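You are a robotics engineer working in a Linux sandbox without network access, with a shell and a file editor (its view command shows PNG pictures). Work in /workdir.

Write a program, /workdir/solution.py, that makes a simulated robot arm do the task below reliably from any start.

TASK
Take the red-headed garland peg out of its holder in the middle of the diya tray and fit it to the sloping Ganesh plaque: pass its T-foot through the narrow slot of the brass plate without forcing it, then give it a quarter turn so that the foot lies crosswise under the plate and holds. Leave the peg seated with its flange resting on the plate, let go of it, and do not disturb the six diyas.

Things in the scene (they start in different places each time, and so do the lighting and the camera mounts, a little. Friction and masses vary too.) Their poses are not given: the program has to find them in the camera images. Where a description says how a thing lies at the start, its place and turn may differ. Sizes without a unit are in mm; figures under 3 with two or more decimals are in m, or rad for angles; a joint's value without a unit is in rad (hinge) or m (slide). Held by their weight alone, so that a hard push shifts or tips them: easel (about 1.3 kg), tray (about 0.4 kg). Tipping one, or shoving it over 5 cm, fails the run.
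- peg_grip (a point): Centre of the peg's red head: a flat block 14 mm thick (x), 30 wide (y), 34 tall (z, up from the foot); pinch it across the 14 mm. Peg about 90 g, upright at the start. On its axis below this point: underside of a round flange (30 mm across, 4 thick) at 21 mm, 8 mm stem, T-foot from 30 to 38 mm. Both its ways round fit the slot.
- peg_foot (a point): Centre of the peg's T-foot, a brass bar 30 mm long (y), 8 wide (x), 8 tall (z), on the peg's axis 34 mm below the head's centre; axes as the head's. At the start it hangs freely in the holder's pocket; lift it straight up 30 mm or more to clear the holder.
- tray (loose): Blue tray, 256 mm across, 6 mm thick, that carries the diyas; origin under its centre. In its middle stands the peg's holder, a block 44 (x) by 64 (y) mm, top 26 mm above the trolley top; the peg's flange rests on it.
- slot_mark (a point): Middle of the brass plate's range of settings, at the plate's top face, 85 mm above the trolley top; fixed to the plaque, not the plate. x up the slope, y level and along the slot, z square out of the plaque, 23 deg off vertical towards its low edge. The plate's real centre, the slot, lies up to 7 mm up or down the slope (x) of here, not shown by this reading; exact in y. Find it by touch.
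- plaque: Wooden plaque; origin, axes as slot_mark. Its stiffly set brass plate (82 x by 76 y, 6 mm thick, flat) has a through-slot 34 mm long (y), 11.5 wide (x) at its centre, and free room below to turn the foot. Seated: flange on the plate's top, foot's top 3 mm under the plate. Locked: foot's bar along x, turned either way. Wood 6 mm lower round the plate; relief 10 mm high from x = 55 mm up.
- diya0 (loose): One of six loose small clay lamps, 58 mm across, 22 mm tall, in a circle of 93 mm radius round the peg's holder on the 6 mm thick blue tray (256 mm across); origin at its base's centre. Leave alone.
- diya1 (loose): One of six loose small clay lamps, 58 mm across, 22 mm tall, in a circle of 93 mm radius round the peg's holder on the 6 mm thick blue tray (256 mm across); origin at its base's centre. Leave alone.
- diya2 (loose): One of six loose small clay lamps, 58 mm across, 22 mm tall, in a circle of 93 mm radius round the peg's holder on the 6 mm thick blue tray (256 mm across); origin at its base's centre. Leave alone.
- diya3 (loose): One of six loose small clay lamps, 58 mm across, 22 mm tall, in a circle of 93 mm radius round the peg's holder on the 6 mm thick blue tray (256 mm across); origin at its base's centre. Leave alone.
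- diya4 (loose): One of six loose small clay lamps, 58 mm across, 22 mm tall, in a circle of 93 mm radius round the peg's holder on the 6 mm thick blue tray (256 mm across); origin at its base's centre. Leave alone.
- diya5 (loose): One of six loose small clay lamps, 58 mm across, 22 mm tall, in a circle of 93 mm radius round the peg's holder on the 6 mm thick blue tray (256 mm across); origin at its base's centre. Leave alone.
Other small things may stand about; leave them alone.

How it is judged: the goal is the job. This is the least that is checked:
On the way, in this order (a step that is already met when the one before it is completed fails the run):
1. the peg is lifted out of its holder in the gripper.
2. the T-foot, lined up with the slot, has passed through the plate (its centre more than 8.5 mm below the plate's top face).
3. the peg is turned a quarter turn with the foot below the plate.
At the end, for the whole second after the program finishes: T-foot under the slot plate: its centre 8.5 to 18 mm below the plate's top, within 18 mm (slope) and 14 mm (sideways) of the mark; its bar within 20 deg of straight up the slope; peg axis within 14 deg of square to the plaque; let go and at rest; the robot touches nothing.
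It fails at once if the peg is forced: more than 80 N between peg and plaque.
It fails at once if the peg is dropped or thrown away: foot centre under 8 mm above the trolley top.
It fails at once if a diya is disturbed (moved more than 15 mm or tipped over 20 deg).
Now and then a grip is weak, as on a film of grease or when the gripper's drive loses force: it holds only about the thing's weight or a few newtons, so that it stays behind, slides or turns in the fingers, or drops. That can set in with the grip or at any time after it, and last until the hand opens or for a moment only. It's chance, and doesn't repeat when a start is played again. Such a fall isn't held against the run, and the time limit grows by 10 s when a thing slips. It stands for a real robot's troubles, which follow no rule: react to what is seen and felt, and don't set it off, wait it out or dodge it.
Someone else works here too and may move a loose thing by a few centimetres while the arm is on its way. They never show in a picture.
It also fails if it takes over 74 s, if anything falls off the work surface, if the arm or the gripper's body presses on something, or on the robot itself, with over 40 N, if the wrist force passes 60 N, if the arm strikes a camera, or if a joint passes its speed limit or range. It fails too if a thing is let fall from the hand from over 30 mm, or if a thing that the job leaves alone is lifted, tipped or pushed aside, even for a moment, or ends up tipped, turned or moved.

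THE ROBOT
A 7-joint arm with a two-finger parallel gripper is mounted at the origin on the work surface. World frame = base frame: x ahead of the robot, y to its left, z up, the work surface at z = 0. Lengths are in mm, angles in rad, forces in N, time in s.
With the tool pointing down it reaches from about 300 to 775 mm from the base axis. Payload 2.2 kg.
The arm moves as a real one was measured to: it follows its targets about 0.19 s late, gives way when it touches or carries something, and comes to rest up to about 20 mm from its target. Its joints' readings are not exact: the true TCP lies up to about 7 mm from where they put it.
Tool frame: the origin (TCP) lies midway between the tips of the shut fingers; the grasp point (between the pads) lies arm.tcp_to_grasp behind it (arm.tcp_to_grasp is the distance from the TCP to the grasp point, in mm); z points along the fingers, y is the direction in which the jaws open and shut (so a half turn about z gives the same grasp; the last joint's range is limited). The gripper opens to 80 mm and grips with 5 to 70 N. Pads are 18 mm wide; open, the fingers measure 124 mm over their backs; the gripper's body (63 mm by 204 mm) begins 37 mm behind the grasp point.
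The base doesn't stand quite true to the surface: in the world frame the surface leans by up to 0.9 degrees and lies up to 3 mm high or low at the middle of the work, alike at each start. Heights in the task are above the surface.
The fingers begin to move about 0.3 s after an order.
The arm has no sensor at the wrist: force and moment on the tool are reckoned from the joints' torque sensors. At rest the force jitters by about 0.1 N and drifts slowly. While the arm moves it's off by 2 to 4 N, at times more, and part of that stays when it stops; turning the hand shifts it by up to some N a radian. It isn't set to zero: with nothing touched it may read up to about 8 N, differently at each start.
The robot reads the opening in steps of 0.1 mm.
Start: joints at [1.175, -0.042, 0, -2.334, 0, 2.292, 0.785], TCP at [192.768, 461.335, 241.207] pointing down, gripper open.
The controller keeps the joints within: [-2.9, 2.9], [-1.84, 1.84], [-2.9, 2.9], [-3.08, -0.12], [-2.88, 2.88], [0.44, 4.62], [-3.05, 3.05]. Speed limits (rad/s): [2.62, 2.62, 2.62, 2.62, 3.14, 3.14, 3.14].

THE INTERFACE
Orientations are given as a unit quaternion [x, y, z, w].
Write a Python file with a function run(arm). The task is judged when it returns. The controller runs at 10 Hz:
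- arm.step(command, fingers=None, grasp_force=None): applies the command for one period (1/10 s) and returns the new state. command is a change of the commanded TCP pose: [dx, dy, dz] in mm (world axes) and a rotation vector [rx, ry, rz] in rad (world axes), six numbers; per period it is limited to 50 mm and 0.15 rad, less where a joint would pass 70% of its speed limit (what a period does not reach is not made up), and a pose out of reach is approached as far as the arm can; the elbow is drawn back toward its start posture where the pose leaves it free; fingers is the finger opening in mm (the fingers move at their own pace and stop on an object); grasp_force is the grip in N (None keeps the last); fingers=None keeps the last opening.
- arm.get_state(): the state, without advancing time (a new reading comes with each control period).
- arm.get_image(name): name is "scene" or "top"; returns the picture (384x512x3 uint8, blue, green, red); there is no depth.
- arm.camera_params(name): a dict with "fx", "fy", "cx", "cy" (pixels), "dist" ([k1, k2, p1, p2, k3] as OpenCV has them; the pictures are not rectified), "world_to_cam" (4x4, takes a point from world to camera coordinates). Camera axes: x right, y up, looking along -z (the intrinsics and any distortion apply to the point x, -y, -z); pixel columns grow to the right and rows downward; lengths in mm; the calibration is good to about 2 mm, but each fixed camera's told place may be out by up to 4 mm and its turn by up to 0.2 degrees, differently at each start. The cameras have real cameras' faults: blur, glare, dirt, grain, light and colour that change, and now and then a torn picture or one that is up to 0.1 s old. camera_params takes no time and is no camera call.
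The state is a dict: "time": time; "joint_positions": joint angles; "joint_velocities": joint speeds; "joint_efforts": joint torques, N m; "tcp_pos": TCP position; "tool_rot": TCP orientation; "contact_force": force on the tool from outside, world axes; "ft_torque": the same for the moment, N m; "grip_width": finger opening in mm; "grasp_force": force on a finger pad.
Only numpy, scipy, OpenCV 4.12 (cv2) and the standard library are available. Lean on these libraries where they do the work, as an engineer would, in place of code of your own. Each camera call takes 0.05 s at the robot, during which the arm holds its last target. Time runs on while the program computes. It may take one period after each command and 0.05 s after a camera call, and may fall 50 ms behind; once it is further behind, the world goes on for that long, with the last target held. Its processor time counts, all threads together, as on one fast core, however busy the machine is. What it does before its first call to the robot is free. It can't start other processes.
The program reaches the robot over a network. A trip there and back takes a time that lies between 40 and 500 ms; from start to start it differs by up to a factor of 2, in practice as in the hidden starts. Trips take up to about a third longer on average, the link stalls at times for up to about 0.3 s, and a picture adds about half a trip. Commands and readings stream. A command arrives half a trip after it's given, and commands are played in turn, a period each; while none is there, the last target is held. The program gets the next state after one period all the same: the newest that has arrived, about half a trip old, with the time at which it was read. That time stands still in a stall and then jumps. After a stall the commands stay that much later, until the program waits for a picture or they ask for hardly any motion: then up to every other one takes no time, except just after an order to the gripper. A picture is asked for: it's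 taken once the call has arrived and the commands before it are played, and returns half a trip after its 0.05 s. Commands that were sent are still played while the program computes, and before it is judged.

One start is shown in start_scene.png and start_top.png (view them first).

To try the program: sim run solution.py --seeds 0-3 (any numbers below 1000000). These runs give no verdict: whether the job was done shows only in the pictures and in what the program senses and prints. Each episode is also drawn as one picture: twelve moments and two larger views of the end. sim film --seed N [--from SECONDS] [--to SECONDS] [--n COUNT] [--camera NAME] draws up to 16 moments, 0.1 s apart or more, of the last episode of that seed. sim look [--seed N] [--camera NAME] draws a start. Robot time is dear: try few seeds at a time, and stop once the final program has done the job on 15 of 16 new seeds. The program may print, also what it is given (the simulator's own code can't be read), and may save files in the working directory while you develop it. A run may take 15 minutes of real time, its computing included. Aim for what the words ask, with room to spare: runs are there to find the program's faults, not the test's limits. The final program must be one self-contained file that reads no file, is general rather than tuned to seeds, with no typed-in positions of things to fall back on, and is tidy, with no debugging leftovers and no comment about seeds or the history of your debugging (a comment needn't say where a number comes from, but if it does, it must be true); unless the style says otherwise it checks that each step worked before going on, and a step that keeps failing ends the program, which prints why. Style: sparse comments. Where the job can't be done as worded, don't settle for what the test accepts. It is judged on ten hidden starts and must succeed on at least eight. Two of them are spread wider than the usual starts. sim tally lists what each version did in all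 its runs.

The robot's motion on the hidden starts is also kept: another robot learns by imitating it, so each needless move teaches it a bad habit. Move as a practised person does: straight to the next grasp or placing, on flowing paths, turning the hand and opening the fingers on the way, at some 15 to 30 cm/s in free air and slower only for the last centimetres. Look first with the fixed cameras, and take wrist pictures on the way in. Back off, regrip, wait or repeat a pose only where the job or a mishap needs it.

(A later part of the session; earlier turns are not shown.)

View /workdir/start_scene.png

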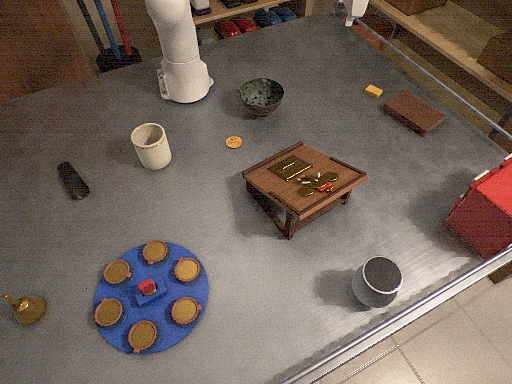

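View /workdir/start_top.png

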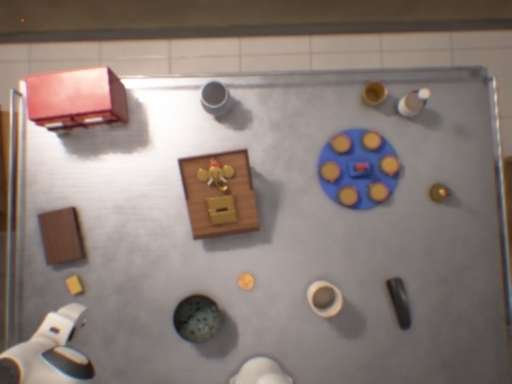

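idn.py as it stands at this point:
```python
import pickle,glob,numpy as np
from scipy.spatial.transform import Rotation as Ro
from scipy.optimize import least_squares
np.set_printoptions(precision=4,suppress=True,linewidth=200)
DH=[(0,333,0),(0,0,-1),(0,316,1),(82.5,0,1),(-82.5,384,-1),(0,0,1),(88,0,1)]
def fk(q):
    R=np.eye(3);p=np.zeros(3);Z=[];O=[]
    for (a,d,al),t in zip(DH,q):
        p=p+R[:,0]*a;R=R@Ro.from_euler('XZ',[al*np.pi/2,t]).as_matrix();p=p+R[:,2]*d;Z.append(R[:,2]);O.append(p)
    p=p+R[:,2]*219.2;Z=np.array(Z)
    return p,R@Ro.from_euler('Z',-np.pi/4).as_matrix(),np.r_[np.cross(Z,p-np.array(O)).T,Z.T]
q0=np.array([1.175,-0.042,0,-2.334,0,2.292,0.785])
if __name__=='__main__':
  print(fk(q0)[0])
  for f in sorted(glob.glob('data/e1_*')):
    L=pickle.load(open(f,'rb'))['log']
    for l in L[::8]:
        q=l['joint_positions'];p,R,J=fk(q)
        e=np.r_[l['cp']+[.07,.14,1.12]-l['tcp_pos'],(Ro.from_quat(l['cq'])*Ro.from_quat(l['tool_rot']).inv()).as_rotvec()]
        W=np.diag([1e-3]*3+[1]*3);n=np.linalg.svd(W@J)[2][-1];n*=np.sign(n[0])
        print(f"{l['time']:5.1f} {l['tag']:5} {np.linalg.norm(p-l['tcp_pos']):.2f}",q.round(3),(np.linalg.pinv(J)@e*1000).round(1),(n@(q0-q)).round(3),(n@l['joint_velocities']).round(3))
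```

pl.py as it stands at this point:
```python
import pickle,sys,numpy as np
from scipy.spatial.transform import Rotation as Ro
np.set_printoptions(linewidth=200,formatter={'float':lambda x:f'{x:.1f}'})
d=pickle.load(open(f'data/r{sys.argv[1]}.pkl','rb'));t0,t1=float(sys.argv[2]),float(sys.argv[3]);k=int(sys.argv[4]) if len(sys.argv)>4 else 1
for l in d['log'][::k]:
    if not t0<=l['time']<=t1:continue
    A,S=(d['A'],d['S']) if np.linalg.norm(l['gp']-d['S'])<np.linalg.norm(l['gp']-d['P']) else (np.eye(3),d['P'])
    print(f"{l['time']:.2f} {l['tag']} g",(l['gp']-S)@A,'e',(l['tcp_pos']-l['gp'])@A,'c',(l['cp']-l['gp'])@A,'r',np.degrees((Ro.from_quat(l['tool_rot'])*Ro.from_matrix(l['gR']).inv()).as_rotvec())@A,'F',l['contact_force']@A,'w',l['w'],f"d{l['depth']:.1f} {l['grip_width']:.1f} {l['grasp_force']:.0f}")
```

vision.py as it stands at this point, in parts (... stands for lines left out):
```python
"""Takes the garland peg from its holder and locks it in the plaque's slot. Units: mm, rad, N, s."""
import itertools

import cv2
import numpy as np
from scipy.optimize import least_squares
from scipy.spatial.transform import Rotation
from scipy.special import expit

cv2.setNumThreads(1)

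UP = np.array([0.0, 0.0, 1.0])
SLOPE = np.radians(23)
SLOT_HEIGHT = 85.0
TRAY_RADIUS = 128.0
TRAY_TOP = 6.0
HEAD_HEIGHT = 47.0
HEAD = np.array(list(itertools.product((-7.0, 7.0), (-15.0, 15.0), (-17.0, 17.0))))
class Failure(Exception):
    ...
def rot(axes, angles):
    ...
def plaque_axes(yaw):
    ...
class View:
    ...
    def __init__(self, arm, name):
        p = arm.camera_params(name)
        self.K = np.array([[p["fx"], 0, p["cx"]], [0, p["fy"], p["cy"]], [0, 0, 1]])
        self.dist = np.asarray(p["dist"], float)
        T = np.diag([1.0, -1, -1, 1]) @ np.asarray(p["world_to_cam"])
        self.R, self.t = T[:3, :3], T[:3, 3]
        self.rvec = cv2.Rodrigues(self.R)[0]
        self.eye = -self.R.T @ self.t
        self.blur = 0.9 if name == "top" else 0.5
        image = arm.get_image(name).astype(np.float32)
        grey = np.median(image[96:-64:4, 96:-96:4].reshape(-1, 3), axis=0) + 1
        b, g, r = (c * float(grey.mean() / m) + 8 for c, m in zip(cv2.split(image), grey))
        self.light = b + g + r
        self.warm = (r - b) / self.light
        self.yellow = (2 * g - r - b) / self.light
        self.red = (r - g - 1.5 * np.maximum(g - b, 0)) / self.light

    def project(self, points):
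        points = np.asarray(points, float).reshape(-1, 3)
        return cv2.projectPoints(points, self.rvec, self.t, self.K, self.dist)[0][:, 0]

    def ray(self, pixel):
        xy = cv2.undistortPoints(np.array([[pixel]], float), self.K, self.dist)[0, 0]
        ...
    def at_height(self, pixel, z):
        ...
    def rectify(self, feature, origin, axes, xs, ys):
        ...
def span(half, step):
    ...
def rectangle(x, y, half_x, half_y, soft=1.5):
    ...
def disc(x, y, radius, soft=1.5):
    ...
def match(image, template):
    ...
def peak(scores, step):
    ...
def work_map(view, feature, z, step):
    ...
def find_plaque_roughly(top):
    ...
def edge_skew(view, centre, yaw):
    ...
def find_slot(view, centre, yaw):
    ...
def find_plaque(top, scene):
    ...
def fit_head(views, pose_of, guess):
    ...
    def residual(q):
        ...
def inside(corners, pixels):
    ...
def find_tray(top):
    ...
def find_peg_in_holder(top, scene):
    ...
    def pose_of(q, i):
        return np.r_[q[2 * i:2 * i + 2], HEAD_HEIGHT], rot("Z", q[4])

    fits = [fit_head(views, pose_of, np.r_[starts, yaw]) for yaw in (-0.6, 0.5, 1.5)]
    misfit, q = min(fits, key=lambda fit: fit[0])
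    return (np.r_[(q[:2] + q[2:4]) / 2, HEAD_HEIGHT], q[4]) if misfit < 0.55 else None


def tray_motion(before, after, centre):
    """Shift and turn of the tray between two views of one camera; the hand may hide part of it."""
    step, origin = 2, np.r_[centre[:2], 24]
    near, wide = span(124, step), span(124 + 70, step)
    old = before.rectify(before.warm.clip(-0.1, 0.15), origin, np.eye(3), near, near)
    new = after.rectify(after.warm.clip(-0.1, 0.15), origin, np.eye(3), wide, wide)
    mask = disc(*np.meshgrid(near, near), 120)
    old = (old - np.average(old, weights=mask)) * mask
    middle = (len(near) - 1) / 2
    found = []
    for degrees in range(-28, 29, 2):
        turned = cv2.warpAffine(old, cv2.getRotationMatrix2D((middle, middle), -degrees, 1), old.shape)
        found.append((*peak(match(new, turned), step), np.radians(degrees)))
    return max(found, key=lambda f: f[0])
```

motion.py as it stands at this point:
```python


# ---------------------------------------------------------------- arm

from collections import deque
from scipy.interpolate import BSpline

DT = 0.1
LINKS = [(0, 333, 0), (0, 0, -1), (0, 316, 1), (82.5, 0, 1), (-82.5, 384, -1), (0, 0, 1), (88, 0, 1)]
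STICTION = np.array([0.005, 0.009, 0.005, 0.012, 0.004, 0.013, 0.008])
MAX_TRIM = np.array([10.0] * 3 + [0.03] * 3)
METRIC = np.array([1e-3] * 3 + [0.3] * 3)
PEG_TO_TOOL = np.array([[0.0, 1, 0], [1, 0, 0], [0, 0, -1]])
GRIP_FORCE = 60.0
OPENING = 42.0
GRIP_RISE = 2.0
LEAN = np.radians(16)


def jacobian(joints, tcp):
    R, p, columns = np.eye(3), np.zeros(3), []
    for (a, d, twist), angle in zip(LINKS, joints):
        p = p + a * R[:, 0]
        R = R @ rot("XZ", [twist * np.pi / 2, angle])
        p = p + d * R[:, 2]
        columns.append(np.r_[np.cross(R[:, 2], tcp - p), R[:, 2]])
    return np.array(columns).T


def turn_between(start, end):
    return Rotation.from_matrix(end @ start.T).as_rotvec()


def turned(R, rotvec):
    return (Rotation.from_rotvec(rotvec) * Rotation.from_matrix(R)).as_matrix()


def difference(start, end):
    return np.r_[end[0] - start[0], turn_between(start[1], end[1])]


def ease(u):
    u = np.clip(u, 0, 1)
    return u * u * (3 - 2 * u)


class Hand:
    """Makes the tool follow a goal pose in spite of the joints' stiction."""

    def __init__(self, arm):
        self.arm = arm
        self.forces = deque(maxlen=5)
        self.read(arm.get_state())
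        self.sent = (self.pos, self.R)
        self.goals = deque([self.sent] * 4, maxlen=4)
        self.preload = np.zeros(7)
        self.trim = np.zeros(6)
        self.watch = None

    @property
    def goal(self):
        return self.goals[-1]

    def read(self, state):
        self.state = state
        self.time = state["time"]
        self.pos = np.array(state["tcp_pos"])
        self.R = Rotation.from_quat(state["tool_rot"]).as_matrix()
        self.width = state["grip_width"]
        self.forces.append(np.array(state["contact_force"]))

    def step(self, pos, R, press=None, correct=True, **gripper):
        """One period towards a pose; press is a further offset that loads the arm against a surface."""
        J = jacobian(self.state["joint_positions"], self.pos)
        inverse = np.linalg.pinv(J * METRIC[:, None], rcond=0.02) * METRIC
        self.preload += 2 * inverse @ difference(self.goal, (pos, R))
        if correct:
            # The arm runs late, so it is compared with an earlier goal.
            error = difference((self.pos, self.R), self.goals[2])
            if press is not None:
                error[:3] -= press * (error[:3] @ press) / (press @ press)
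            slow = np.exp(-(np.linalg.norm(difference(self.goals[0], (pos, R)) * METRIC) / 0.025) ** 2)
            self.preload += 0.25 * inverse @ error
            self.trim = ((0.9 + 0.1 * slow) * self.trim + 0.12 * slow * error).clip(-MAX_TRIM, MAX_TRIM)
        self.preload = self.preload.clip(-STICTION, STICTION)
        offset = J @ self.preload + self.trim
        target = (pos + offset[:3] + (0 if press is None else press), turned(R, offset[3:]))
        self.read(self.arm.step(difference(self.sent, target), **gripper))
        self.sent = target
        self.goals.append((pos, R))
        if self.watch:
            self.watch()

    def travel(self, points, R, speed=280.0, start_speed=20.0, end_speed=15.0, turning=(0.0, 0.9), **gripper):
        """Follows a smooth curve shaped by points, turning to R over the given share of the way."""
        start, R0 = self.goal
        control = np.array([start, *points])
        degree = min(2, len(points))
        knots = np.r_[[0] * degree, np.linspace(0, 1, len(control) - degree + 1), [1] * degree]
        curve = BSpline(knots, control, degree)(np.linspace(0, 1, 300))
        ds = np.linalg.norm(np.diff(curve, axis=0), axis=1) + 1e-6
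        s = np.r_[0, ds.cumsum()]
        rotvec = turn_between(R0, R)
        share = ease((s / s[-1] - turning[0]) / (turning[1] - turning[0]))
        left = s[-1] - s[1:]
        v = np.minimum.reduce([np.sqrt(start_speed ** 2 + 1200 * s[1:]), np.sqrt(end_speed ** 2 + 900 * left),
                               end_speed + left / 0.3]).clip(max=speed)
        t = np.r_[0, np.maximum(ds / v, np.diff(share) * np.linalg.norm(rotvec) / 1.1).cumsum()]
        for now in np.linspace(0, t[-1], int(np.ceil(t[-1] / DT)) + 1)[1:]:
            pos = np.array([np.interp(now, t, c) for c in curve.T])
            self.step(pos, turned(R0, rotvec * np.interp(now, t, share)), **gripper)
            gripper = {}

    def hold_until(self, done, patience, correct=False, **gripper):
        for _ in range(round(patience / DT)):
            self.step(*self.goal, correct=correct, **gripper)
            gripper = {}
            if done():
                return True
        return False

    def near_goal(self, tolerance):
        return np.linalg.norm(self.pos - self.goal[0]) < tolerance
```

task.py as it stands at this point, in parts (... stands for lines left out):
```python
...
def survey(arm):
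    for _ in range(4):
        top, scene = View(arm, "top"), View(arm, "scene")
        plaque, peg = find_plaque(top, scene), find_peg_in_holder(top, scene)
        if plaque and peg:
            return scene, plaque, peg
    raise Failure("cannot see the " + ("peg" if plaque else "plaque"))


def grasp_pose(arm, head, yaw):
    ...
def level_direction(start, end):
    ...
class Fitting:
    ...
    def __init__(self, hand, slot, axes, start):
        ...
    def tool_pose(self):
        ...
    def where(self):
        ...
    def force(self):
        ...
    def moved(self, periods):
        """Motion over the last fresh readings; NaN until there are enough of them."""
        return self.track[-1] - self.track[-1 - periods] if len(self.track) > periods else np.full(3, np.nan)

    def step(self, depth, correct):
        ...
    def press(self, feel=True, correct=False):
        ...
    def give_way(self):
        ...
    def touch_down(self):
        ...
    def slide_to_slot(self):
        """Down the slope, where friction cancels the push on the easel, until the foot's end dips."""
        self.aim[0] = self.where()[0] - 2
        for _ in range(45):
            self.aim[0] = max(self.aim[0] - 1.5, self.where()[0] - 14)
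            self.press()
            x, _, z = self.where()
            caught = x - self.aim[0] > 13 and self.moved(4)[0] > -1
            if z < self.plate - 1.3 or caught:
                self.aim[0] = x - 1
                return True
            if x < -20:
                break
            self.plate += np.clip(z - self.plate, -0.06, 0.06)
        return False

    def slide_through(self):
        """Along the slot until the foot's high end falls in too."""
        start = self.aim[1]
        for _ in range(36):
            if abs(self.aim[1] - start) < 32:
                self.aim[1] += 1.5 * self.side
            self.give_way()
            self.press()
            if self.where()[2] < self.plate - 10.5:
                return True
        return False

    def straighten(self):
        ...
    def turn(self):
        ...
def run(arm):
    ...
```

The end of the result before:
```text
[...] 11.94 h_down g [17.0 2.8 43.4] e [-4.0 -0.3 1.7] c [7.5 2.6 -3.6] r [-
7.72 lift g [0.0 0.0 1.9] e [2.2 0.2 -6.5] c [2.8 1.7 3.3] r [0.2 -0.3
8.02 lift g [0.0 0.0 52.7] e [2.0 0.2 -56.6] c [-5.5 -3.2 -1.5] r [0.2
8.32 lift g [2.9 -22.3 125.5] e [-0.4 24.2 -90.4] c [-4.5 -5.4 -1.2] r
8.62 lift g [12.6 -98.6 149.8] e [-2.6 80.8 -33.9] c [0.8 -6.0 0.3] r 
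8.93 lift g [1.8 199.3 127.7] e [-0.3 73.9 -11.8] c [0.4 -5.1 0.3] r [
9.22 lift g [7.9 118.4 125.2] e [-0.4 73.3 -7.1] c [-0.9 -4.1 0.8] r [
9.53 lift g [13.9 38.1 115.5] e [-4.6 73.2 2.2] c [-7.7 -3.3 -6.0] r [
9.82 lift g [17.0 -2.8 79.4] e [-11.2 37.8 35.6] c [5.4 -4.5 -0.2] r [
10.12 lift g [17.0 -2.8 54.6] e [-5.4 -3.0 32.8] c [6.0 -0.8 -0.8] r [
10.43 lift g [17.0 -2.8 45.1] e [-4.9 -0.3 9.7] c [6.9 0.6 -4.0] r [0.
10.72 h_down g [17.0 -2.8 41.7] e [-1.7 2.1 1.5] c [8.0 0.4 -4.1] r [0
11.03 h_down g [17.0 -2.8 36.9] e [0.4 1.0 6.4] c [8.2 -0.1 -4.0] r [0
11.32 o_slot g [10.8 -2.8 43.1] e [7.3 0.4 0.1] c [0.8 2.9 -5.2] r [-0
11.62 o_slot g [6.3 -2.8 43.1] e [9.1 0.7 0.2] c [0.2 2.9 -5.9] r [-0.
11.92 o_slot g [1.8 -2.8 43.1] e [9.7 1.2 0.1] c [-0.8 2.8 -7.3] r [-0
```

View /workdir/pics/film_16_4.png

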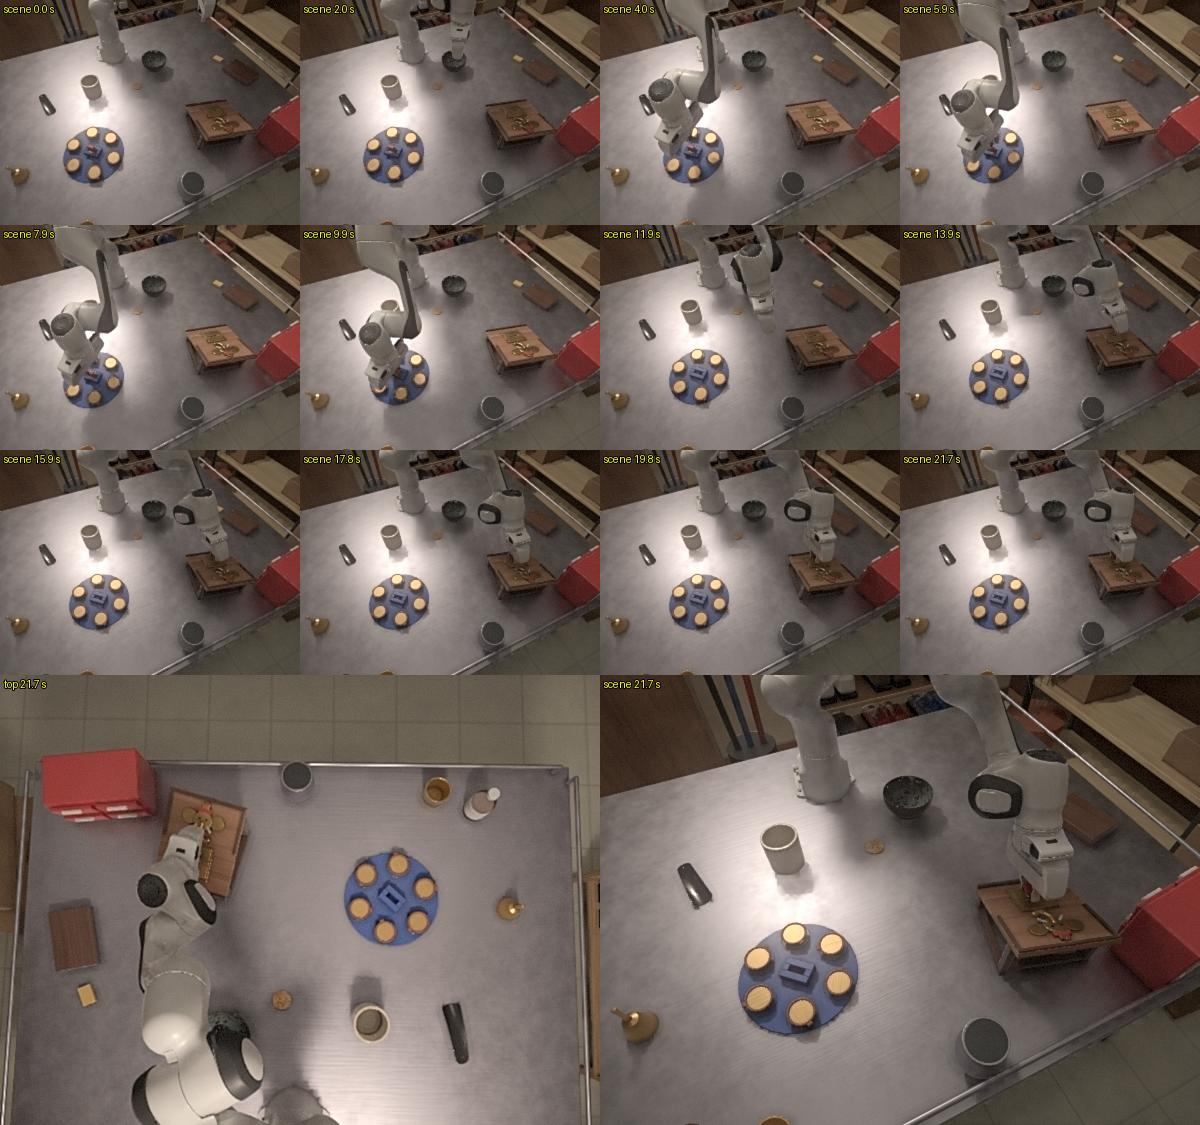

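```bash
cd /workdir; cat > j.py <<'E'
from idn import *
import sys
np.set_printoptions(formatter={'float':lambda x:f'{x:4.0f}'})
d=pickle.load(open(f'data/r{sys.argv[1]}.pkl','rb'));L=d['log']
for a,l in zip(L,L[1:]):
    if float(sys.argv[2])<l['time']<float(sys.argv[3]):
        q=a['joint_positions'];J=fk(q)[2];Ji=np.linalg.pinv(J)
        adv=Ji@np.r_[l['gp']-a['gp'],Ro.from_matrix(l['gR']@a['gR'].T).as_rotvec()]
        nul=(np.eye(7)-Ji@J)@(-q*[0,0,.06,0,.05,0,0])
        print(f"{l['time']:.1f}",l['tag'],(l['joint_positions']-q)*1e3,adv*1e3,nul*1e3,l['pre']*10)
print(q*100);n=np.r_[d['A'][:,2],0,0,0];c=J@np.diag([1,1,1,1,2,2,2])@J.T@n;print(c[:3]@d['A']/(c@n)*100)
E
python3 j.py 56522 11.2 16.6; python3 pl.py 50772 13 20 2
```

```text
11.3 h_down [   6    7   -6    3    6    4   -0] [   1    5   -1    3   -0    2    2] [   5    1   -5   -1    7    1   -5] [  10   10  -10   10  -10   10   10]
11.4 h_down [   6    6   -6    3    7    4    0] [   1    5   -1    3   -0    2    2] [   5    1   -5   -1    7    1   -6] [  10   10  -10   10  -10   10   10]
11.5 h_down [   7    4   -6    2    7    4   -0] [   0    5   -0    3    0    2    2] [   5    1   -5   -1    8    1   -6] [  10   10  -10   10  -10   10   10]
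11.6 h_down [   6    1   -6    0    6    3    0] [   0    5   -0    3    0    2    1] [   5    1   -5   -1    8    1   -6] [  10   10  -10   10  -10   10   10]
11.7 o_slot [   7    2   -6    0    7    3   -0] [   7  -17  -10  -16   -9   -0    4] [   5    1   -5   -1    8    1   -6] [  10  -10  -10  -10  -10    9   10]
11.8 o_slot [   7    1   -6    0    5    2   -0] [   4   -0   -5   -4   -4    4    4] [   5    1   -4   -1    8    1   -6] [  10  -10  -10  -10  -10   10   10]
11.9 o_slot [  10    1  -10   -2    3    4    0] [   4   -0   -5   -4   -4    4    4] [   5    1   -4   -1    8    1   -6] [  10  -10  -10  -10  -10   10   10]
12.0 o_slot [   9    1   -9   -3    4    5    0] [   4   -0   -5   -4   -4    4    4] [   5    1   -4   -1    8    1   -6] [  10  -10  -10  -10  -10   10   10]
12.1 o_slot [  10    1  -11   -5    5    5    0] [   4   -0   -5   -4   -4    4    4] [   5    1   -4   -1    8    1   -6] [  10  -10  -10  -10  -10   10   10]
12.2 o_slot [   9    0   -9   -5    5    5   -0] [   4   -0   -6   -4   -4    4    4] [   5    1   -4   -1    8    1   -6] [  10  -10  -10  -10  -10   10   10]
12.3 o_slot [   9    0   -9   -5    5    5    0] [   4   -0   -6   -4   -4    4    4] [   5    1   -4   -1    8    1   -7] [  10  -10  -10  -10  -10   10   10]
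12.4 o_slot [   9    1   -9   -5    5    5   -0] [   4   -0   -6   -4   -3    4    4] [   5    1   -4   -1    8    1   -7] [  10  -10  -10  -10  -10   10   10]
12.5 o_slot [   8    1   -8   -5    5    4    0] [   4    0   -6   -4   -3    4    4] [   5    1   -4   -1    9    1   -7] [  10   -9  -10  -10  -10   10   10]
12.6 o_slot [   9    5   -8   -6    7    4   -1] [   4    1   -6   -4   -3    4    3] [   5    1   -4   -1    9    1   -7] [  10   -8  -10  -10  -10   10   10]
12.7 hrough [   9    7   -8   -2    9   10   -3] [ -10    7   17   16   10   -9   -5] [   5    1   -4   -1    9    1   -7] [ -10    8   10   10   10   -5   -4]
12.8 hrough [   6    5   -4    0   12    4   -7] [   5    5   -2    2    0    2    5] [   5    1   -3   -1   10    1   -8] [   9   10    3   10   10   -2    8]
12.9 hrough [   2    6   -0    3   17    0  -14] [   5    4   -2    1    0    1    4] [   5    1   -3   -1   10    1   -8] [  10   10   -5   10   10    0   10]
13.0 hrough [   5    2   -0    1   12   -0   -6] [   5    5   -2    2    1    2    4] [   4    1   -3   -1   10    1   -8] [  10   10  -10   10   10    3   10]
13.1 hrough [   5    7   -0    2   11    0   -2] [   5    2   -2    0   -0    0    4] [   4    1   -3   -1   10    1   -8] [  10   10  -10   10    9    3   10]
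13.2 hrough [   8   10   -3    5   12    1   -2] [   4    8   -1    4    1    3    4] [   4    1   -3   -1   10    1   -8] [  10   10  -10   10   10    8   10]
13.3 ighten [   7    7   -4    3   10    1   -4] [ -22    6   20    5    7    5  -10] [   4    1   -3   -1   10    1   -8] [ -10   10   10   10   10   10  -10]
13.4 ighten [   4    5   -1    1   10    5   -6] [ -55   -4   49    3   13    5  -29] [   4    1   -3   -1   10    1   -8] [ -10    1   10   10   10   10  -10]
13.5 ighten [  -2    0    3    0   13    5  -21] [ -79  -10   72    2   16    5  -42] [   4    1   -2   -1   10    1   -8] [ -10  -10   10   10   10   10  -10]
13.6 ighten [ -22   -1   22    2   18    6  -26] [ -96  -19   88   -1   17    2  -51] [   4    1   -2   -1   10    1   -8] [ -10  -10   10    9   10   10  -10]
13.7 ighten [ -60   -4   58    5   23    6  -40] [-109  -19  101    1   19    1  -54] [   4    1   -2   -1   10    1   -8] [ -10  -10   10   10   10   10  -10]
13.8 ighten [ -92   -8   88    4   25    2  -52] [-117  -14  112    5   21   -1  -56] [   3    0   -2   -1   10    1   -8] [ -10  -10   10   10   10    8  -10]
13.9 ighten [-114   -8  109    2   29   -0  -62] [-119  -11  114    5   23   -4  -57] [   3    0   -2   -1   10    1   -8] [ -10  -10   10   10   10    3  -10]
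14.0 ighten [-122   -3  117    2   32   -0  -67] [-111   -5  107    5   22   -6  -53] [   3    0   -2   -1   10    1   -8] [ -10  -10   10   10   10   -6  -10]
14.1 ighten [-118    0  112    1   33   -2  -66] [ -92   -0   89    5   19   -7  -43] [   3    0   -2   -1   10    1   -8] [ -10  -10   10   10   10  -10  -10]
14.2 ighten [-103    4   97    2   32  -11  -61] [ -61    2   60    4   12   -6  -28] [   3   -0   -2   -1    9    1   -8] [ -10   -6   10   10   10  -10  -10]
14.3 ighten [ -89    7   85    5   31  -14  -57] [ -21    3   20    2    4   -2  -10] [   3   -0   -2   -1    9    1   -8] [ -10    1   10   10   10  -10  -10]
14.4 ighten [ -56    6   54    4   23  -10  -39] [   1    1   -1    1   -0    0    0] [   3   -0   -2   -1    9    0   -7] [  -7    4    7   10    9  -10   -9]
14.5 ighten [ -28    3   28    1   16   -5  -23] [   1    1   -1    1   -0   -0    0] [   3   -0   -2   -0    9    0   -7] [  -4    6    5   10    9  -10   -9]
14.6 turn [  -6    1    7    0   11   -1  -12] [   3   -0   -2    0    6   -0   10] [   3   -0   -2   -0    9    0   -7] [   8    6   -3   10   10  -10   10]
14.7 turn [  -0    0    2   -0   13   -1   -7] [   8   -1   -5   -0   17   -0   27] [   3   -0   -2   -0    9    0   -7] [  10    3  -10   10   10  -10   10]
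14.8 turn [  -0   -0    2    0   19   -0   -0] [  13   -2   -9   -0   27   -0   42] [   3   -0   -2   -0    8    0   -7] [  10   -0  -10    9   10  -10   10]
14.9 turn [   1    0    1    0   26    0   -0] [  17   -2  -11   -1   35   -1   55] [   3   -0   -2   -0    8    0   -6] [  10   -6  -10    8   10  -10   10]
15.0 turn [   4   -0   -0    1   42   -0    7] [  20   -3  -13   -1   42   -1   66] [   3   -0   -2   -0    7    0   -6] [  10  -10  -10    7   10  -10   10]
15.1 turn [   6   -0   -1    1   38   -0   27] [  23   -3  -16   -0   47   -1   75] [   2   -0   -1   -0    6    0   -5] [  10  -10  -10    6   10  -10   10]
15.2 turn [  14   -0   -8    1   49    0   52] [  26   -3  -17    0   51   -0   82] [   2   -0   -1   -0    5    0   -4] [  10  -10  -10    7   10  -10   10]
15.3 turn [  13   -1   -8    1   37    0   46] [  28   -2  -19    1   54   -1   86] [   1   -0   -1   -0    3    0   -3] [  10  -10  -10    8   10  -10   10]
15.3 turn [   0    0    0    0    0    0    0] [  28   -2  -19    1   55   -1   88] [   1   -0   -1   -0    2    0   -2] [  10  -10  -10   10   10  -10   10]
15.5 turn [  45   -1  -28    4  105    0  152] [  28   -3  -19    1   55   -1   88] [   1   -0   -1   -0    2    0   -2] [  10  -10  -10   10   10  -10   10]
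15.6 turn [  16    0  -10    2   36    0   61] [  29   -0  -21    4   53   -2   87] [  -0    0    0   -0   -1    0    1] [  10  -10  -10   10   10  -10   10]
15.7 turn [  19    0  -12    3   46   -0   74] [  28   -1  -20    4   50   -3   83] [  -1    0    0   -0   -2    0    1] [  10  -10  -10   10   10  -10   10]
15.8 turn [  20    0  -13    3   44   -0   76] [  26   -1  -19    4   46   -3   77] [  -1    0    1   -0   -3    0    2] [  10  -10  -10   10   10  -10   10]
15.9 turn [  22   -0  -14    3   46    0   86] [  24   -0  -18    4   40   -3   69] [  -2    0    1   -0   -4    0    3] [  10  -10  -10   10   10  -10   10]
16.0 turn [  23   -0  -15    3   45   -1   94] [  21   -0  -16    4   33   -3   58] [  -2    0    1   -0   -5    0    4] [  10  -10  -10   10   10  -10   10]
16.1 turn [  19    0  -13    3   36   -2   82] [  17    0  -13    3   24   -3   45] [  -3    0    2   -0   -7    0    5] [  10  -10  -10   10   10  -10   10]
16.2 turn [  16    0  -11    3   29   -3   76] [  11    0   -9    3   15   -2   29] [  -3    0    2   -1   -7    1    6] [  10   -9  -10   10   10  -10   10]
16.3 turn [  12   -0   -8    2   20   -3   61] [   4    1   -4    2    5   -1   11] [  -4    0    3   -1   -8    1    7] [  10   -7  -10   10   10  -10   10]
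16.4 turn [   9    0   -6    2   14   -2   55] [   1    0   -1    1   -0   -1    0] [  -4    0    3   -1   -9    1    7] [  10   -6  -10   10    8  -10   10]
16.5 turn [   4   -0   -3    1    5   -2   40] [   1    0   -1    1   -0   -0    0] [  -4    0    3   -1   -9    1    7] [  10   -6  -10   10    7  -10   10]
16.6 open [   0    0   -0    0    0   -1   24] [   0    0    0    0    0    0    0] [  -4    0    3   -1   -9    1    7] [  10   -6  -10   10    7  -10   10]
[ -41   44   11 -224   41  310   14]
[ 120  -46  100]
13.13 h_down g [17.0 2.8 24.2] e [2.0 -3.2 1.5] c [9.4 1.1 -3.7] r [-0.2 -0.1 -0.1] F [-1.4 -1.2 -1.3] w [19.1 -6.3 -8.4] d4.5 13.7 60
13.34 h_down g [17.0 2.8 21.0] e [2.0 -2.4 1.6] c [8.3 3.1 -3.3] r [-0.2 -0.2 0.0] F [-1.7 -2.3 2.1] w [19.1 -5.5 -11.5] d4.5 13.7 60
13.54 h_down g [17.0 2.8 17.8] e [2.2 -2.1 4.7] c [7.4 4.5 -3.0] r [-0.2 -0.3 0.1] F [-2.4 -3.8 3.2] w [19.3 -5.2 -11.6] d4.5 13.7 60
13.73 o_slot g [14.3 2.8 22.5] e [4.9 -2.0 -0.1] c [0.6 4.6 -2.3] r [-0.2 -0.3 0.2] F [-2.3 -4.4 4.7] w [19.4 -5.1 -11.7] d3.8 13.7 60
13.94 o_slot g [11.3 2.8 22.5] e [7.8 -1.5 0.1] c [-0.4 6.8 -1.6] r [-0.1 -0.4 0.3] F [-1.0 -4.3 3.3] w [19.3 -4.6 -11.5] d3.5 13.7 60
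14.13 o_slot g [8.3 2.8 22.5] e [10.2 0.0 0.7] c [-0.5 6.9 -1.6] r [0.0 -0.5 0.3] F [1.0 -3.1 0.4] w [18.9 -2.9 -11.0] d3.5 13.7 60
14.34 o_slot g [5.3 2.8 22.5] e [12.9 0.4 0.7] c [-0.4 6.6 -2.0] r [0.2 -0.8 0.2] F [2.4 -2.6 -0.3] w [18.8 -2.5 -10.9] d3.9 13.7 60
14.54 hrough g [17.8 -0.2 22.5] e [0.3 3.4 0.8] c [2.0 3.1 -8.4] r [0.2 -1.1 0.1] F [3.4 -2.7 -0.0] w [18.7 -2.5 -10.9] d4.6 13.7 60
14.74 hrough g [17.8 -3.2 22.5] e [0.6 6.1 0.5] c [-0.9 1.9 -8.4] r [0.2 -1.1 0.5] F [-0.9 -1.4 3.5] w [19.1 -2.8 -11.2] d5.0 13.7 60
14.94 hrough g [17.8 -6.2 22.5] e [1.0 8.1 0.2] c [-3.0 0.8 -7.0] r [0.2 -1.1 0.5] F [-1.4 -0.8 3.7] w [19.4 -3.8 -11.5] d4.3 13.7 60
15.13 hrough g [18.0 -9.2 22.3] e [1.3 8.6 -0.3] c [-0.8 1.2 -4.1] r [0.2 -1.0 0.3] F [-2.8 0.3 4.6] w [19.9 -6.3 -12.2] d3.5 13.7 60
15.34 hrough g [18.2 -12.2 21.5] e [1.5 8.5 -0.3] c [-0.2 1.3 -3.9] r [0.2 -0.9 0.1] F [-1.7 1.2 2.5] w [20.2 -9.4 -12.9] d3.5 13.7 60
15.54 hrough g [18.5 -15.2 20.8] e [1.4 7.9 -0.6] c [0.5 1.5 -3.6] r [0.1 -0.7 -0.1] F [-1.4 1.9 -0.2] w [20.3 -13.0 -13.9] d3.5 13.7 60
15.74 hrough g [18.6 -18.2 18.1] e [0.0 7.1 -1.3] c [-1.9 1.5 -9.0] r [-0.0 -0.4 -0.3] F [0.2 2.0 -1.4] w [18.8 -16.9 -17.3] d4.0 13.7 60
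15.93 hrough g [18.6 -21.2 16.8] e [-0.2 9.8 -0.5] c [-5.1 0.8 -12.4] r [0.1 -0.3 -0.4] F [1.2 3.4 -0.0] w [18.5 -17.1 -17.8] d5.2 13.7 60
16.14 hrough g [18.6 -24.2 14.0] e [-1.1 8.4 -1.9] c [-3.9 1.3 -13.2] r [-0.0 -0.0 -0.6] F [-2.1 0.7 8.0] w [17.4 -21.6 -22.0] d5.9 13.7 60
16.34 ighten g [18.6 -19.7 12.2] e [-1.2 3.8 -0.0] c [5.2 3.7 -7.2] r [1.5 0.0 -0.6] F [-0.7 2.2 6.5] w [17.4 -12.1 -1.5] d5.0 13.7 60
16.53 ighten g [18.6 -12.6 12.4] e [-0.8 -3.4 -0.3] c [9.9 4.2 -2.1] r [4.8 -0.1 -0.6] F [-2.9 0.5 6.9] w [17.9 -12.0 -1.5] d5.0 13.7 60
16.74 ighten g [18.6 -10.3 11.9] e [3.8 -4.2 -1.2] c [9.9 4.4 -1.9] r [7.0 -0.8 -0.1] F [-3.8 -3.7 5.1] w [22.6 -11.1 -3.1] d5.0 13.7 60
16.79 ighten g [20.1 -9.3 10.8] e [3.0 -4.0 -0.4] c [9.9 4.7 -1.6] r [10.2 -0.9 -0.0] F [-3.1 -3.9 4.2] w [23.4 -10.2 -3.4] d5.0 13.7 60
17.14 ighten g [20.6 -8.7 9.8] e [0.1 1.8 -0.7] c [5.4 4.0 -6.5] r [5.9 -0.3 0.2] F [-2.4 -1.7 -2.9] w [20.8 -5.3 -5.0] d5.0 13.7 60
17.34 ighten g [20.6 -8.6 8.9] e [0.5 3.2 -0.8] c [2.5 2.9 -11.0] r [3.1 -0.1 0.1] F [-1.6 -1.1 -1.3] w [21.2 -4.7 -6.1] d5.9 13.7 60
17.54 ighten g [20.6 -8.6 7.4] e [-0.2 3.9 -0.2] c [3.0 2.6 -12.3] r [1.6 -0.1 0.1] F [-1.4 -2.1 3.0] w [20.5 -4.3 -7.0] d7.1 13.7 60
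17.74 turn g [20.6 -8.6 7.1] e [-0.2 4.0 -0.0] c [3.5 3.1 -9.1] r [1.4 -0.1 0.9] F [-1.8 -2.5 5.4] w [20.4 -4.3 -7.1] d4.5 13.7 60
17.94 turn g [20.6 -8.6 7.0] e [-0.1 4.0 0.1] c [3.3 3.1 -9.2] r [1.4 -0.3 6.4] F [-1.8 -2.1 3.2] w [20.6 -4.3 -7.1] d4.5 13.7 60
18.14 turn g [20.6 -8.6 7.0] e [0.5 4.0 0.0] c [2.7 3.0 -9.5] r [1.3 -0.4 13.6] F [-0.8 -0.7 4.3] w [21.2 -4.3 -7.1] d4.5 13.7 60
18.33 turn g [20.6 -8.6 7.0] e [1.0 3.6 0.0] c [-0.7 1.0 -11.1] r [1.1 -0.6 19.9] F [-1.2 0.0 4.0] w [21.7 -4.7 -7.1] d4.5 13.7 60
18.54 turn g [20.6 -8.6 7.0] e [1.1 3.5 0.0] c [-3.3 -0.9 -12.4] r [1.1 -0.6 22.9] F [-0.9 -0.8 4.0] w [21.8 -4.8 -7.1] d4.5 13.7 60
18.74 turn g [20.6 -8.6 7.0] e [1.8 2.3 0.0] c [-4.2 -1.9 -12.9] r [1.0 -0.7 23.9] F [0.6 1.3 4.2] w [22.5 -6.0 -7.1] d4.5 13.7 60
18.94 turn g [20.9 -8.6 7.0] e [2.3 0.6 0.1] c [-2.8 -1.5 -12.2] r [0.9 -0.8 22.5] F [1.2 0.2 5.0] w [23.3 -7.7 -7.1] d4.5 13.7 60
18.97 turn g [21.4 -8.6 7.0] e [1.8 0.4 0.0] c [-0.6 -0.1 -11.1] r [0.9 -0.9 31.0] F [0.4 0.9 4.8] w [23.4 -7.9 -7.1] d4.5 13.7 60
19.34 turn g [22.0 -8.6 7.0] e [2.4 -0.4 0.2] c [1.3 1.3 -9.9] r [0.8 -1.1 12.7] F [-0.5 -1.4 4.4] w [24.6 -8.7 -7.0] d4.5 13.7 60
19.54 turn g [22.6 -8.6 7.0] e [2.1 0.5 0.3] c [2.9 2.1 -9.2] r [0.9 -1.2 5.1] F [-3.7 -1.9 4.4] w [25.0 -7.9 -6.9] d4.5 13.7 60
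19.74 open g [22.9 -8.6 7.0] e [2.0 1.0 0.3] c [3.5 2.2 -4.5] r [0.9 -1.2 1.3] F [-3.5 -2.2 3.9] w [25.1 -7.4 -6.9] d4.5 13.7 60
19.93 open g [22.9 -8.6 7.0] e [1.9 1.4 0.3] c [3.5 2.2 -4.5] r [0.9 -1.2 0.3] F [-2.5 -2.8 2.3] w [25.1 -7.0 -6.9] d4.5 13.7 60
```

```bash
cd /workdir; python3 - <<'E'
s=open('vision.py').read()
s=s[:s.index('def tray_motion')]+'''def track(before, after, centre, axes, middle, half):
    """Follows a thing that may have slid on the trolley between two views; returns its centre and turn.

    The patch compared lies in the plane of axes, middle up its x axis from the centre.
    """
    def texture(view, origin, frame, size, step):
        grid = span(size, step) + middle, span(size, step)
        colour = view.rectify(view.colour, origin, frame, *grid)
        seen = view.rectify(view.visible, origin, frame, *grid)[..., None]
        fine, coarse = (cv2.GaussianBlur(colour * seen, (0, 0), sigma / step)
                        / (cv2.GaussianBlur(seen, (0, 0), sigma / step)[..., None] + 1e-3) for sigma in (3, 10))
        return (fine - coarse) * seen

    moved, turn = centre, 0.0
    for step, reach, turns in ((4, 80, span(28, 4)), (2, 8, span(3, 1))):
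        old = texture(before, centre, axes, half, step)
        old *= disc(*np.meshgrid(span(half, step), span(half, step)), half)[..., None].astype(np.float32)
        found = []
        for angle in turn + np.radians(turns):
            frame = rot("Z", angle) @ axes
            scores = cv2.matchTemplate(texture(after, moved, frame, half + reach, step), old, cv2.TM_CCORR_NORMED)
            score, offset = peak(cv2.resize(scores, None, fx=5, fy=5, interpolation=cv2.INTER_CUBIC), step / 5)
            found.append((score, after.at_height(after.project(moved + frame @ offset)[0], centre[2]), angle))
        score, moved, turn = max(found, key=lambda f: f[0])
    note(tr=print('track', round(score, 2), (moved - centre).round(1), np.degrees(turn).round(1)))
    return (moved, turn) if score > 0.3 else None
'''
s=s.replace('''/ self.light

    def project''','''/ self.light
        self.colour = np.dstack([self.warm.clip(-0.1, 0.15), 1.5 * self.yellow.clip(-0.1, 0.1)])
        self.visible = np.ones_like(self.light)

    def hide(self, corners):
        outline = cv2.convexHull(self.project(corners).clip(-2000, 2000).round().astype(np.int32))
        cv2.fillConvexPoly(self.visible, outline, 0)

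    def project''')
s=s.replace("import itertools\n","import itertools\nfrom collections import deque\n").replace("from scipy.optimize","from scipy.interpolate import BSpline\nfrom scipy.optimize")
open('vision.py','w').write(s)

s=open('motion.py').read()
s=s.replace("from collections import deque\nfrom scipy.interpolate import BSpline\n\n","")
s=s.replace("OPENING = 42.0\nGRIP_RISE = 2.0\n","OPENING = 56.0\n")
s=s.replace("MAX_TRIM =","COMPLIANCE = np.array([1, 1, 1, 1, 2, 2, 2]) / 210e3\nMAX_TRIM =",1)
s=s.replace("GRIP_FORCE =","HAND_BOXES = [((-18, 18), (-45, 45), (-50, 30)), ((-38, 38), (-108, 108), (-135, -42)),\n              ((-65, 65), (-65, 65), (-340, -115))]\nGRIP_FORCE =",1)
a=s.index("    def step(self");b=s.index("        self.read(self.arm.step")
s=s[:a]+'''    def look(self, name):
        view = View(self.arm, name)
        self.read(self.arm.get_state())
        for box in HAND_BOXES:
            view.hide(self.pos + np.array(list(itertools.product(*box))) @ self.R.T)
        return view

    def shift_goal(self, shift):
        """Moves the goal without treating that as a motion to follow."""
        self.goals.extend([(self.goal[0] + shift, self.goal[1])] * 4)

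    def step(self, pos, R, load=None, correct=True, **gripper):
        """One period towards a pose, pressing on a surface with the force load if one is given."""
        J = jacobian(self.state["joint_positions"], self.pos)
        inverse = np.linalg.pinv(J * METRIC[:, None], rcond=0.02) * METRIC
        elbow_drift = (np.eye(7) - inverse @ J) @ self.state["joint_velocities"] * DT
        self.preload += 1.5 * (inverse @ difference(self.goal, (pos, R)) + elbow_drift)
        if correct:
            # The arm runs late, so it is compared with an earlier goal.
            error = difference((self.pos, self.R), self.goals[2])
            slow = np.exp(-(np.linalg.norm(difference(self.goals[0], (pos, R)) * METRIC) / 0.025) ** 2)
            if load is not None:
                error, slow = np.r_[error[:3] - load * (error[:3] @ load) / (load @ load), 0, 0, 0], 1
            self.preload += 0.25 * inverse @ error
            self.trim = ((0.9 + 0.1 * slow) * self.trim + 0.12 * slow * error).clip(-MAX_TRIM, MAX_TRIM)
        self.preload = self.preload.clip(-STICTION, STICTION)
        strain = 0 if load is None else COMPLIANCE * (load @ J[:3])
        offset = J @ (self.preload + strain) + self.trim
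        target = (pos + offset[:3], turned(R, offset[3:]))
'''+s[b:]
open('motion.py','w').write(s)
E
cat > task.py <<'E'
# ---------------------------------------------------------------- task

def as_felt(point):
    """Where the arm's readings put a point given above the trolley top; calibrated by touch."""
    return point + [3.5, 0, 4.8 - 0.0065 * point[1]]


def level_direction(start, end):
    d = (end - start) * [1, 1, 0]
    return d / max(np.linalg.norm(d), 1e-6)


class Fitting:
    """Finds the slot by touch with the leaning foot's low end. Works in the plaque's frame."""

    def __init__(self, hand, slot, axes, start):
        self.hand, self.slot, self.axes = hand, as_felt(slot), axes
        self.side = -1.0 if slot @ axes[:, 1] > 0 else 1.0
        self.point = np.array([0, 15 * self.side, hand.arm.tcp_to_grasp - 38])
        self.attitude = rot("X", -self.side * LEAN)
        self.aim = np.array(start) * [1, self.side, 1.0]
        self.trail = deque(maxlen=8)
        self.zero = np.zeros(3)
        self.load = 3.0
        self.plate = 0.0

    def tool_pose(self):
        return (self.slot + self.axes @ (self.aim - self.attitude @ self.point),
                self.axes @ self.attitude @ PEG_TO_TOOL)

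    def where(self):
        return (self.hand.pos + self.hand.R @ PEG_TO_TOOL @ self.point - self.slot) @ self.axes

    def support(self):
        return (np.mean(list(self.hand.forces)[-2:], 0) - self.zero) @ self.axes[:, 2]

    def moved(self, periods):
        """Motion over the last fresh readings; NaN until there are enough of them."""
        return self.trail[-1] - self.trail[-1 - periods] if len(self.trail) > periods else np.full(3, np.nan)

    def reset_aim(self, axis, value):
        self.hand.shift_goal((value - self.aim[axis]) * self.axes[:, axis])
        self.aim[axis] = value

    def step(self, load, correct):
        before = self.hand.time
        self.hand.step(*self.tool_pose(), load=-load * self.axes[:, 2], correct=correct)
        if self.hand.time > before + DT / 2:
            self.trail.append(self.where())

    def press(self, feel=True, correct=False):
        """Keeps a light load on the plate, since the easel slides easily."""
        if feel:
            self.load = np.clip(self.load + 0.12 * (3 - self.support()), 2.5, 5.5)
        self.aim[2] = min(self.aim[2], self.where()[2])
        self.step(self.load, correct)

    def touch_down(self):
        for i in range(45):
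            if i < 4:
                self.zero = np.mean(list(self.hand.forces)[-4:], 0)
            self.aim[2] = max(self.aim[2] - 1.6, self.where()[2] - 10)
            self.step(0.01, correct=True)
            behind = self.where()[2] - self.aim[2]
            felt = self.moved(2)[2] > -1.8 and behind > 2 and self.support() > 2
            if felt or (self.moved(4)[2] > -1 and behind > 8):
                self.plate = self.where()[2]
                self.reset_aim(2, self.plate)
                return True
            if self.where()[2] < -32:
                break
        return False

    def slide_to_slot(self):
        """Down the slope, where friction cancels the push on the easel, until the foot's end dips."""
        self.aim[0] = self.where()[0] - 2
        for _ in range(50):
            self.aim[0] = max(self.aim[0] - 1.4, self.where()[0] - 14)
            self.press()
            x, _, z = self.where()
            caught = x - self.aim[0] > 13 and self.moved(4)[0] > -1
            if z < self.plate - 1.3 or caught:
                self.reset_aim(0, x - 1.5)
                return True
            if x < -18:
                break
            self.plate += np.clip(z - self.plate, -0.06, 0.06)
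        return False

    def slide_through(self):
        """Along the slot until the foot's high end falls in too."""
        self.aim[1] = start = self.where()[1]
        for _ in range(36):
            if abs(self.aim[1] - start) < 34 and abs(self.aim[1] - self.where()[1]) < 11:
                self.aim[1] += 1.5 * self.side
            self.press()
            if self.where()[2] < self.plate - 10.5:
                return True
        return False

    def straighten(self):
        """Squares the peg up about the flange's underside, which must end at the plate's level."""
        self.reset_aim(0, self.where()[0] + 0.5)
        self.reset_aim(1, self.where()[1])
        middle = self.aim[1] - 12.5 * self.side
        shift = np.array([0, -self.point[1], 17])
        self.point = self.point + shift
        self.aim += self.attitude @ shift
        self.trail.clear()
        self.load, start = 3.0, self.aim[1]
        for i in range(1, 35):
            self.attitude = rot("X", -self.side * LEAN * (1 - ease(i / 12)))
            self.aim[1] = start + (middle - start) * ease(i / 8)
            self.press(feel=i > 12, correct=True)
            if i > 12 and abs(self.moved(2)[2]) < 0.5 and abs(self.where()[2] - self.plate) < 4.5:
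                return True
        return False

    def turn(self):
        way = 1 if self.hand.state["joint_positions"][6] > 0 else -1
        self.load = 2.5
        for i in range(1, 34):
            self.attitude = rot("Z", way * np.pi / 2 * ease(i / 18))
            self.press(feel=False)
            if i >= 18 and abs(turn_between(self.hand.R, self.hand.goal[1]) @ self.axes[:, 2]) < 0.06:
                return True
        return False


class Job:
    def __init__(self, arm):
        self.hand = Hand(arm)
        self.survey()

    def survey(self):
        for _ in range(4):
            top, self.reference = self.hand.look("top"), self.hand.look("scene")
            plaque, peg = find_plaque(top, self.reference), find_peg_in_holder(top, self.reference)
            if plaque and peg:
                self.plaque = self.first_plaque = plaque
                self.peg = self.first_peg = peg[0], rot("Z", (peg[1] + np.pi / 2) % np.pi - np.pi / 2)
                note(S=as_felt(plaque[0]), A=plaque[1], P=as_felt(peg[0]), tag='app')
                return
        raise Failure("cannot see the " + ("peg" if plaque else "plaque"))

    def follow(self, first, current, drop, middle, half):
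        """A thing's new pose if someone has moved it, else None."""
        for _ in range(3):
            found = track(self.reference, self.hand.look("scene"), first[0] - drop * UP, first[1], middle, half)
            if found:
                pose = found[0] + drop * UP, rot("Z", found[1]) @ first[1]
                change = difference(current, pose)
                return pose if np.linalg.norm(change[:3]) > 3.5 or abs(change[5]) > 0.06 else None
        return None

    def grasp_pose(self):
        head, axes = self.peg
        return as_felt(head) - self.hand.arm.tcp_to_grasp * axes[:, 2], axes @ PEG_TO_TOOL

    def fetch(self):
        hand = self.hand
        pos, R = self.grasp_pose()
        back = level_direction(pos, hand.pos)
        hand.travel([pos + 190 * UP + 200 * back, pos + 170 * UP, pos + 50 * UP], R,
                    end_speed=70, turning=(0, 0.85), fingers=OPENING)
        moved = self.follow(self.first_peg, self.peg, 25, 0, 132)
        if moved:
            self.peg = moved
            pos, R = self.grasp_pose()
            hand.travel([pos + 50 * UP, pos + 36 * UP], R, end_speed=30)
        note(tag='down')
        hand.travel([pos + 1.5 * UP], R, start_speed=50, speed=80)
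        hand.hold_until(lambda: hand.near_goal(3.5), 1.0, correct=True)
        note(tag='grip')
        hand.hold_until(lambda: hand.state["grasp_force"] > 30, 1.5, fingers=0, grasp_force=GRIP_FORCE)
        print('grasp err', ((hand.pos - pos) @ self.peg[1]).round(1), hand.width, 'yaw', np.degrees(np.arctan2(self.peg[1][1, 0], self.peg[1][0, 0])).round())

    def fit(self):
        hand = self.hand
        note(tag='lift')
        pos = hand.goal[0]
        f = Fitting(hand, *self.plaque, (11, 3, 30))
        over, R = f.tool_pose()
        note(f=f)
        hand.travel([pos + 30 * UP, pos + 160 * UP, over + 60 * f.axes[:, 2], over], R, turning=(0.12, 0.88), end_speed=50)
        moved = self.follow(self.first_plaque, self.plaque, 3, 44, 152)
        if moved:
            self.plaque = moved
            f.slot, f.axes = as_felt(moved[0]), moved[1]
            note(S=f.slot, A=f.axes)
        f.aim[2] = 8
        near, R = f.tool_pose()
        hand.travel([near + 18 * f.axes[:, 2], near], R, speed=100, start_speed=40, end_speed=18)
        for stage in (f.touch_down, f.slide_to_slot, f.slide_through, f.straighten, f.turn):
            note(tag=stage.__name__[-6:])
            ok = stage()
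            print(stage.__name__, ok, round(hand.time, 1), f.where().round(1), round(f.plate, 1), f.side, round(hand.width, 1), round(hand.state['grasp_force']))
            if not ok: return
        note(tag='open')
        hand.hold_until(lambda: hand.width > 20, 1.5, fingers=40)
        hand.travel([hand.goal[0] + 80 * f.axes[:, 2]], hand.goal[1], end_speed=40)
        self.follow(self.first_plaque, self.plaque, 3, 44, 152)
        self.follow(self.first_peg, self.peg, 25, 0, 132)


def run(arm):
    job = Job(arm)
    job.fetch()
    job.fit()
E
sed -i 's/f.depth if/f.load if/' dbg.py
cat vision.py motion.py task.py dbg.py > dev.py; sim run dev.py --seeds 2-5
```

```text
seed 2: ran (18.58 s, 0.33 s of it while the program computed)
  peaks (forces smoothed over 0.04 s; joint_speed as a share of its limit): {'wrist_N': 11.24, 'joint_speed': 0.32}; upsets: ['easel was moved 19 mm at 7.9 s']
  printed:
    track 0.71 [ 0.3 -0.2  0. ] 0.0
    grasp err [ 1.8  0.6 -0.4] 13.724 yaw -33.0
    track 0.86 [16.8 -8.8  0. ] 0.0
    touch_down True 9.9 [11.6 -1.9  3.4] 3.4 -1.0 13.7 60
    slide_to_slot True 11.2 [-1.   0.4  0.8] 2.7 -1.0 13.7 60
    slide_through True 12.0 [ -6.6 -13.5 -11.8] 2.7 -1.0 13.7 60
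    straighten True 13.5 [-5.4 -0.9  2.8] 2.7 -1.0 13.7 60
    turn True 15.5 [ 2.7 -2.6  3.1] 2.7 -1.0 13.7 60
    track 0.79 [14.1 -8.3 -0. ] 0.0
    track 0.96 [-0.  0.  0.] 0.0
    id 50772 S [653. 147.  89.] P [ 661. -210.   53.]
seed 3: ran (16.56 s, 0.33 s of it while the program computed)
  peaks (forces smoothed over 0.04 s; joint_speed as a share of its limit): {'wrist_N': 10.39, 'joint_speed': 0.65}; upsets: ['easel was moved 25 mm at 5.8 s']
  printed:
    track 0.84 [ 0. -0. -0.] 0.0
    grasp err [ 0.3  1.9 -0.6] 13.724 yaw -33.0
    track 0.85 [-12.5  20.9   0. ] 0.0
    touch_down True 8.6 [11.9  3.4  0.6] 0.6 1.0 13.7 59
    slide_to_slot True 9.3 [-2.2  4.6 -1.5] 0.2 1.0 13.7 59
    slide_through True 10.2 [ -3.7  16.4 -10.8] 0.2 1.0 13.7 59
    straighten True 11.6 [-2.9 -1.2  2.8] 0.2 1.0 13.7 59
    turn True 13.6 [-3.4 -2.6  1. ] 0.2 1.0 13.7 59
    track 0.77 [-13.   21.2   0. ] 0.0
    track 0.94 [-0.6 -0.1  0. ] 0.0
    id 15324 S [ 544. -113.   91.] P [475. 242.  50.]
seed 4: ran (18.76 s, 0.35 s of it while the program computed)
  peaks (forces smoothed over 0.04 s; joint_speed as a share of its limit): {'wrist_N': 10.34, 'joint_speed': 0.35}
  printed:
    track 0.76 [ 0.6 -0.1  0. ] 0.0
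    grasp err [ 2.6  0.7 -1. ] 13.724 yaw -50.0
    track 0.85 [0.1 0.4 0. ] 0.0
    touch_down True 10.7 [11.1 -3.   0.3] 0.3 -1.0 13.7 59
    slide_to_slot True 11.3 [ 6.7 -2.4 -1.6] -0.0 -1.0 13.7 59
    slide_through True 12.4 [  3.5 -14.3 -11.3] -0.0 -1.0 13.7 59
    straighten True 13.7 [ 3.  -0.4  0.8] -0.0 -1.0 13.7 59
    turn True 15.7 [5.9 7.2 0.4] -0.0 -1.0 13.7 59
    track 0.75 [-0.6 -2.3  0. ] 0.0
    track 0.94 [0.3 0.3 0. ] 0.0
    id 44487 S [646. 257.  88.] P [ 575. -280.   54.]
seed 5: ran (16.62 s, 0.34 s of it while the program computed)
  peaks (forces smoothed over 0.04 s; joint_speed as a share of its limit): {'wrist_N': 9.85, 'joint_speed': 0.45}
  printed:
    track 0.77 [-0.  -0.6  0. ] 0.0
    grasp err [ 0.1  1.  -0.9] 13.724 yaw -47.0
    track 0.56 [-0.2  0.4 -0. ] 0.0
    touch_down True 8.8 [11.9  4.  -0.7] -0.7 1.0 13.7 59
    slide_to_slot True 9.5 [-0.9  3.8 -6.1] -1.0 1.0 13.7 59
    slide_through True 10.3 [ -3.6  13.4 -13.1] -1.0 1.0 13.7 59
    straighten True 11.6 [-2.6 -1.1  0.9] -1.0 1.0 13.7 59
    turn True 13.6 [-2.3 -8.3  1.1] -1.0 1.0 13.7 59
    track 0.53 [-3.5  1.3 -0. ] 0.0
    track 0.88 [-0.6  0.6  0. ] 0.0
    id 56522 S [ 571. -197.   91.] P [511. 309.  50.]
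seed 2 drawn, picture: /workdir/pics/film_20_2.png
seed 3 drawn, picture: /workdir/pics/film_20_3.png
seed 4 drawn, picture: /workdir/pics/film_20_4.png
seed 5 drawn, picture: /workdir/pics/film_20_5.png
4 run
```

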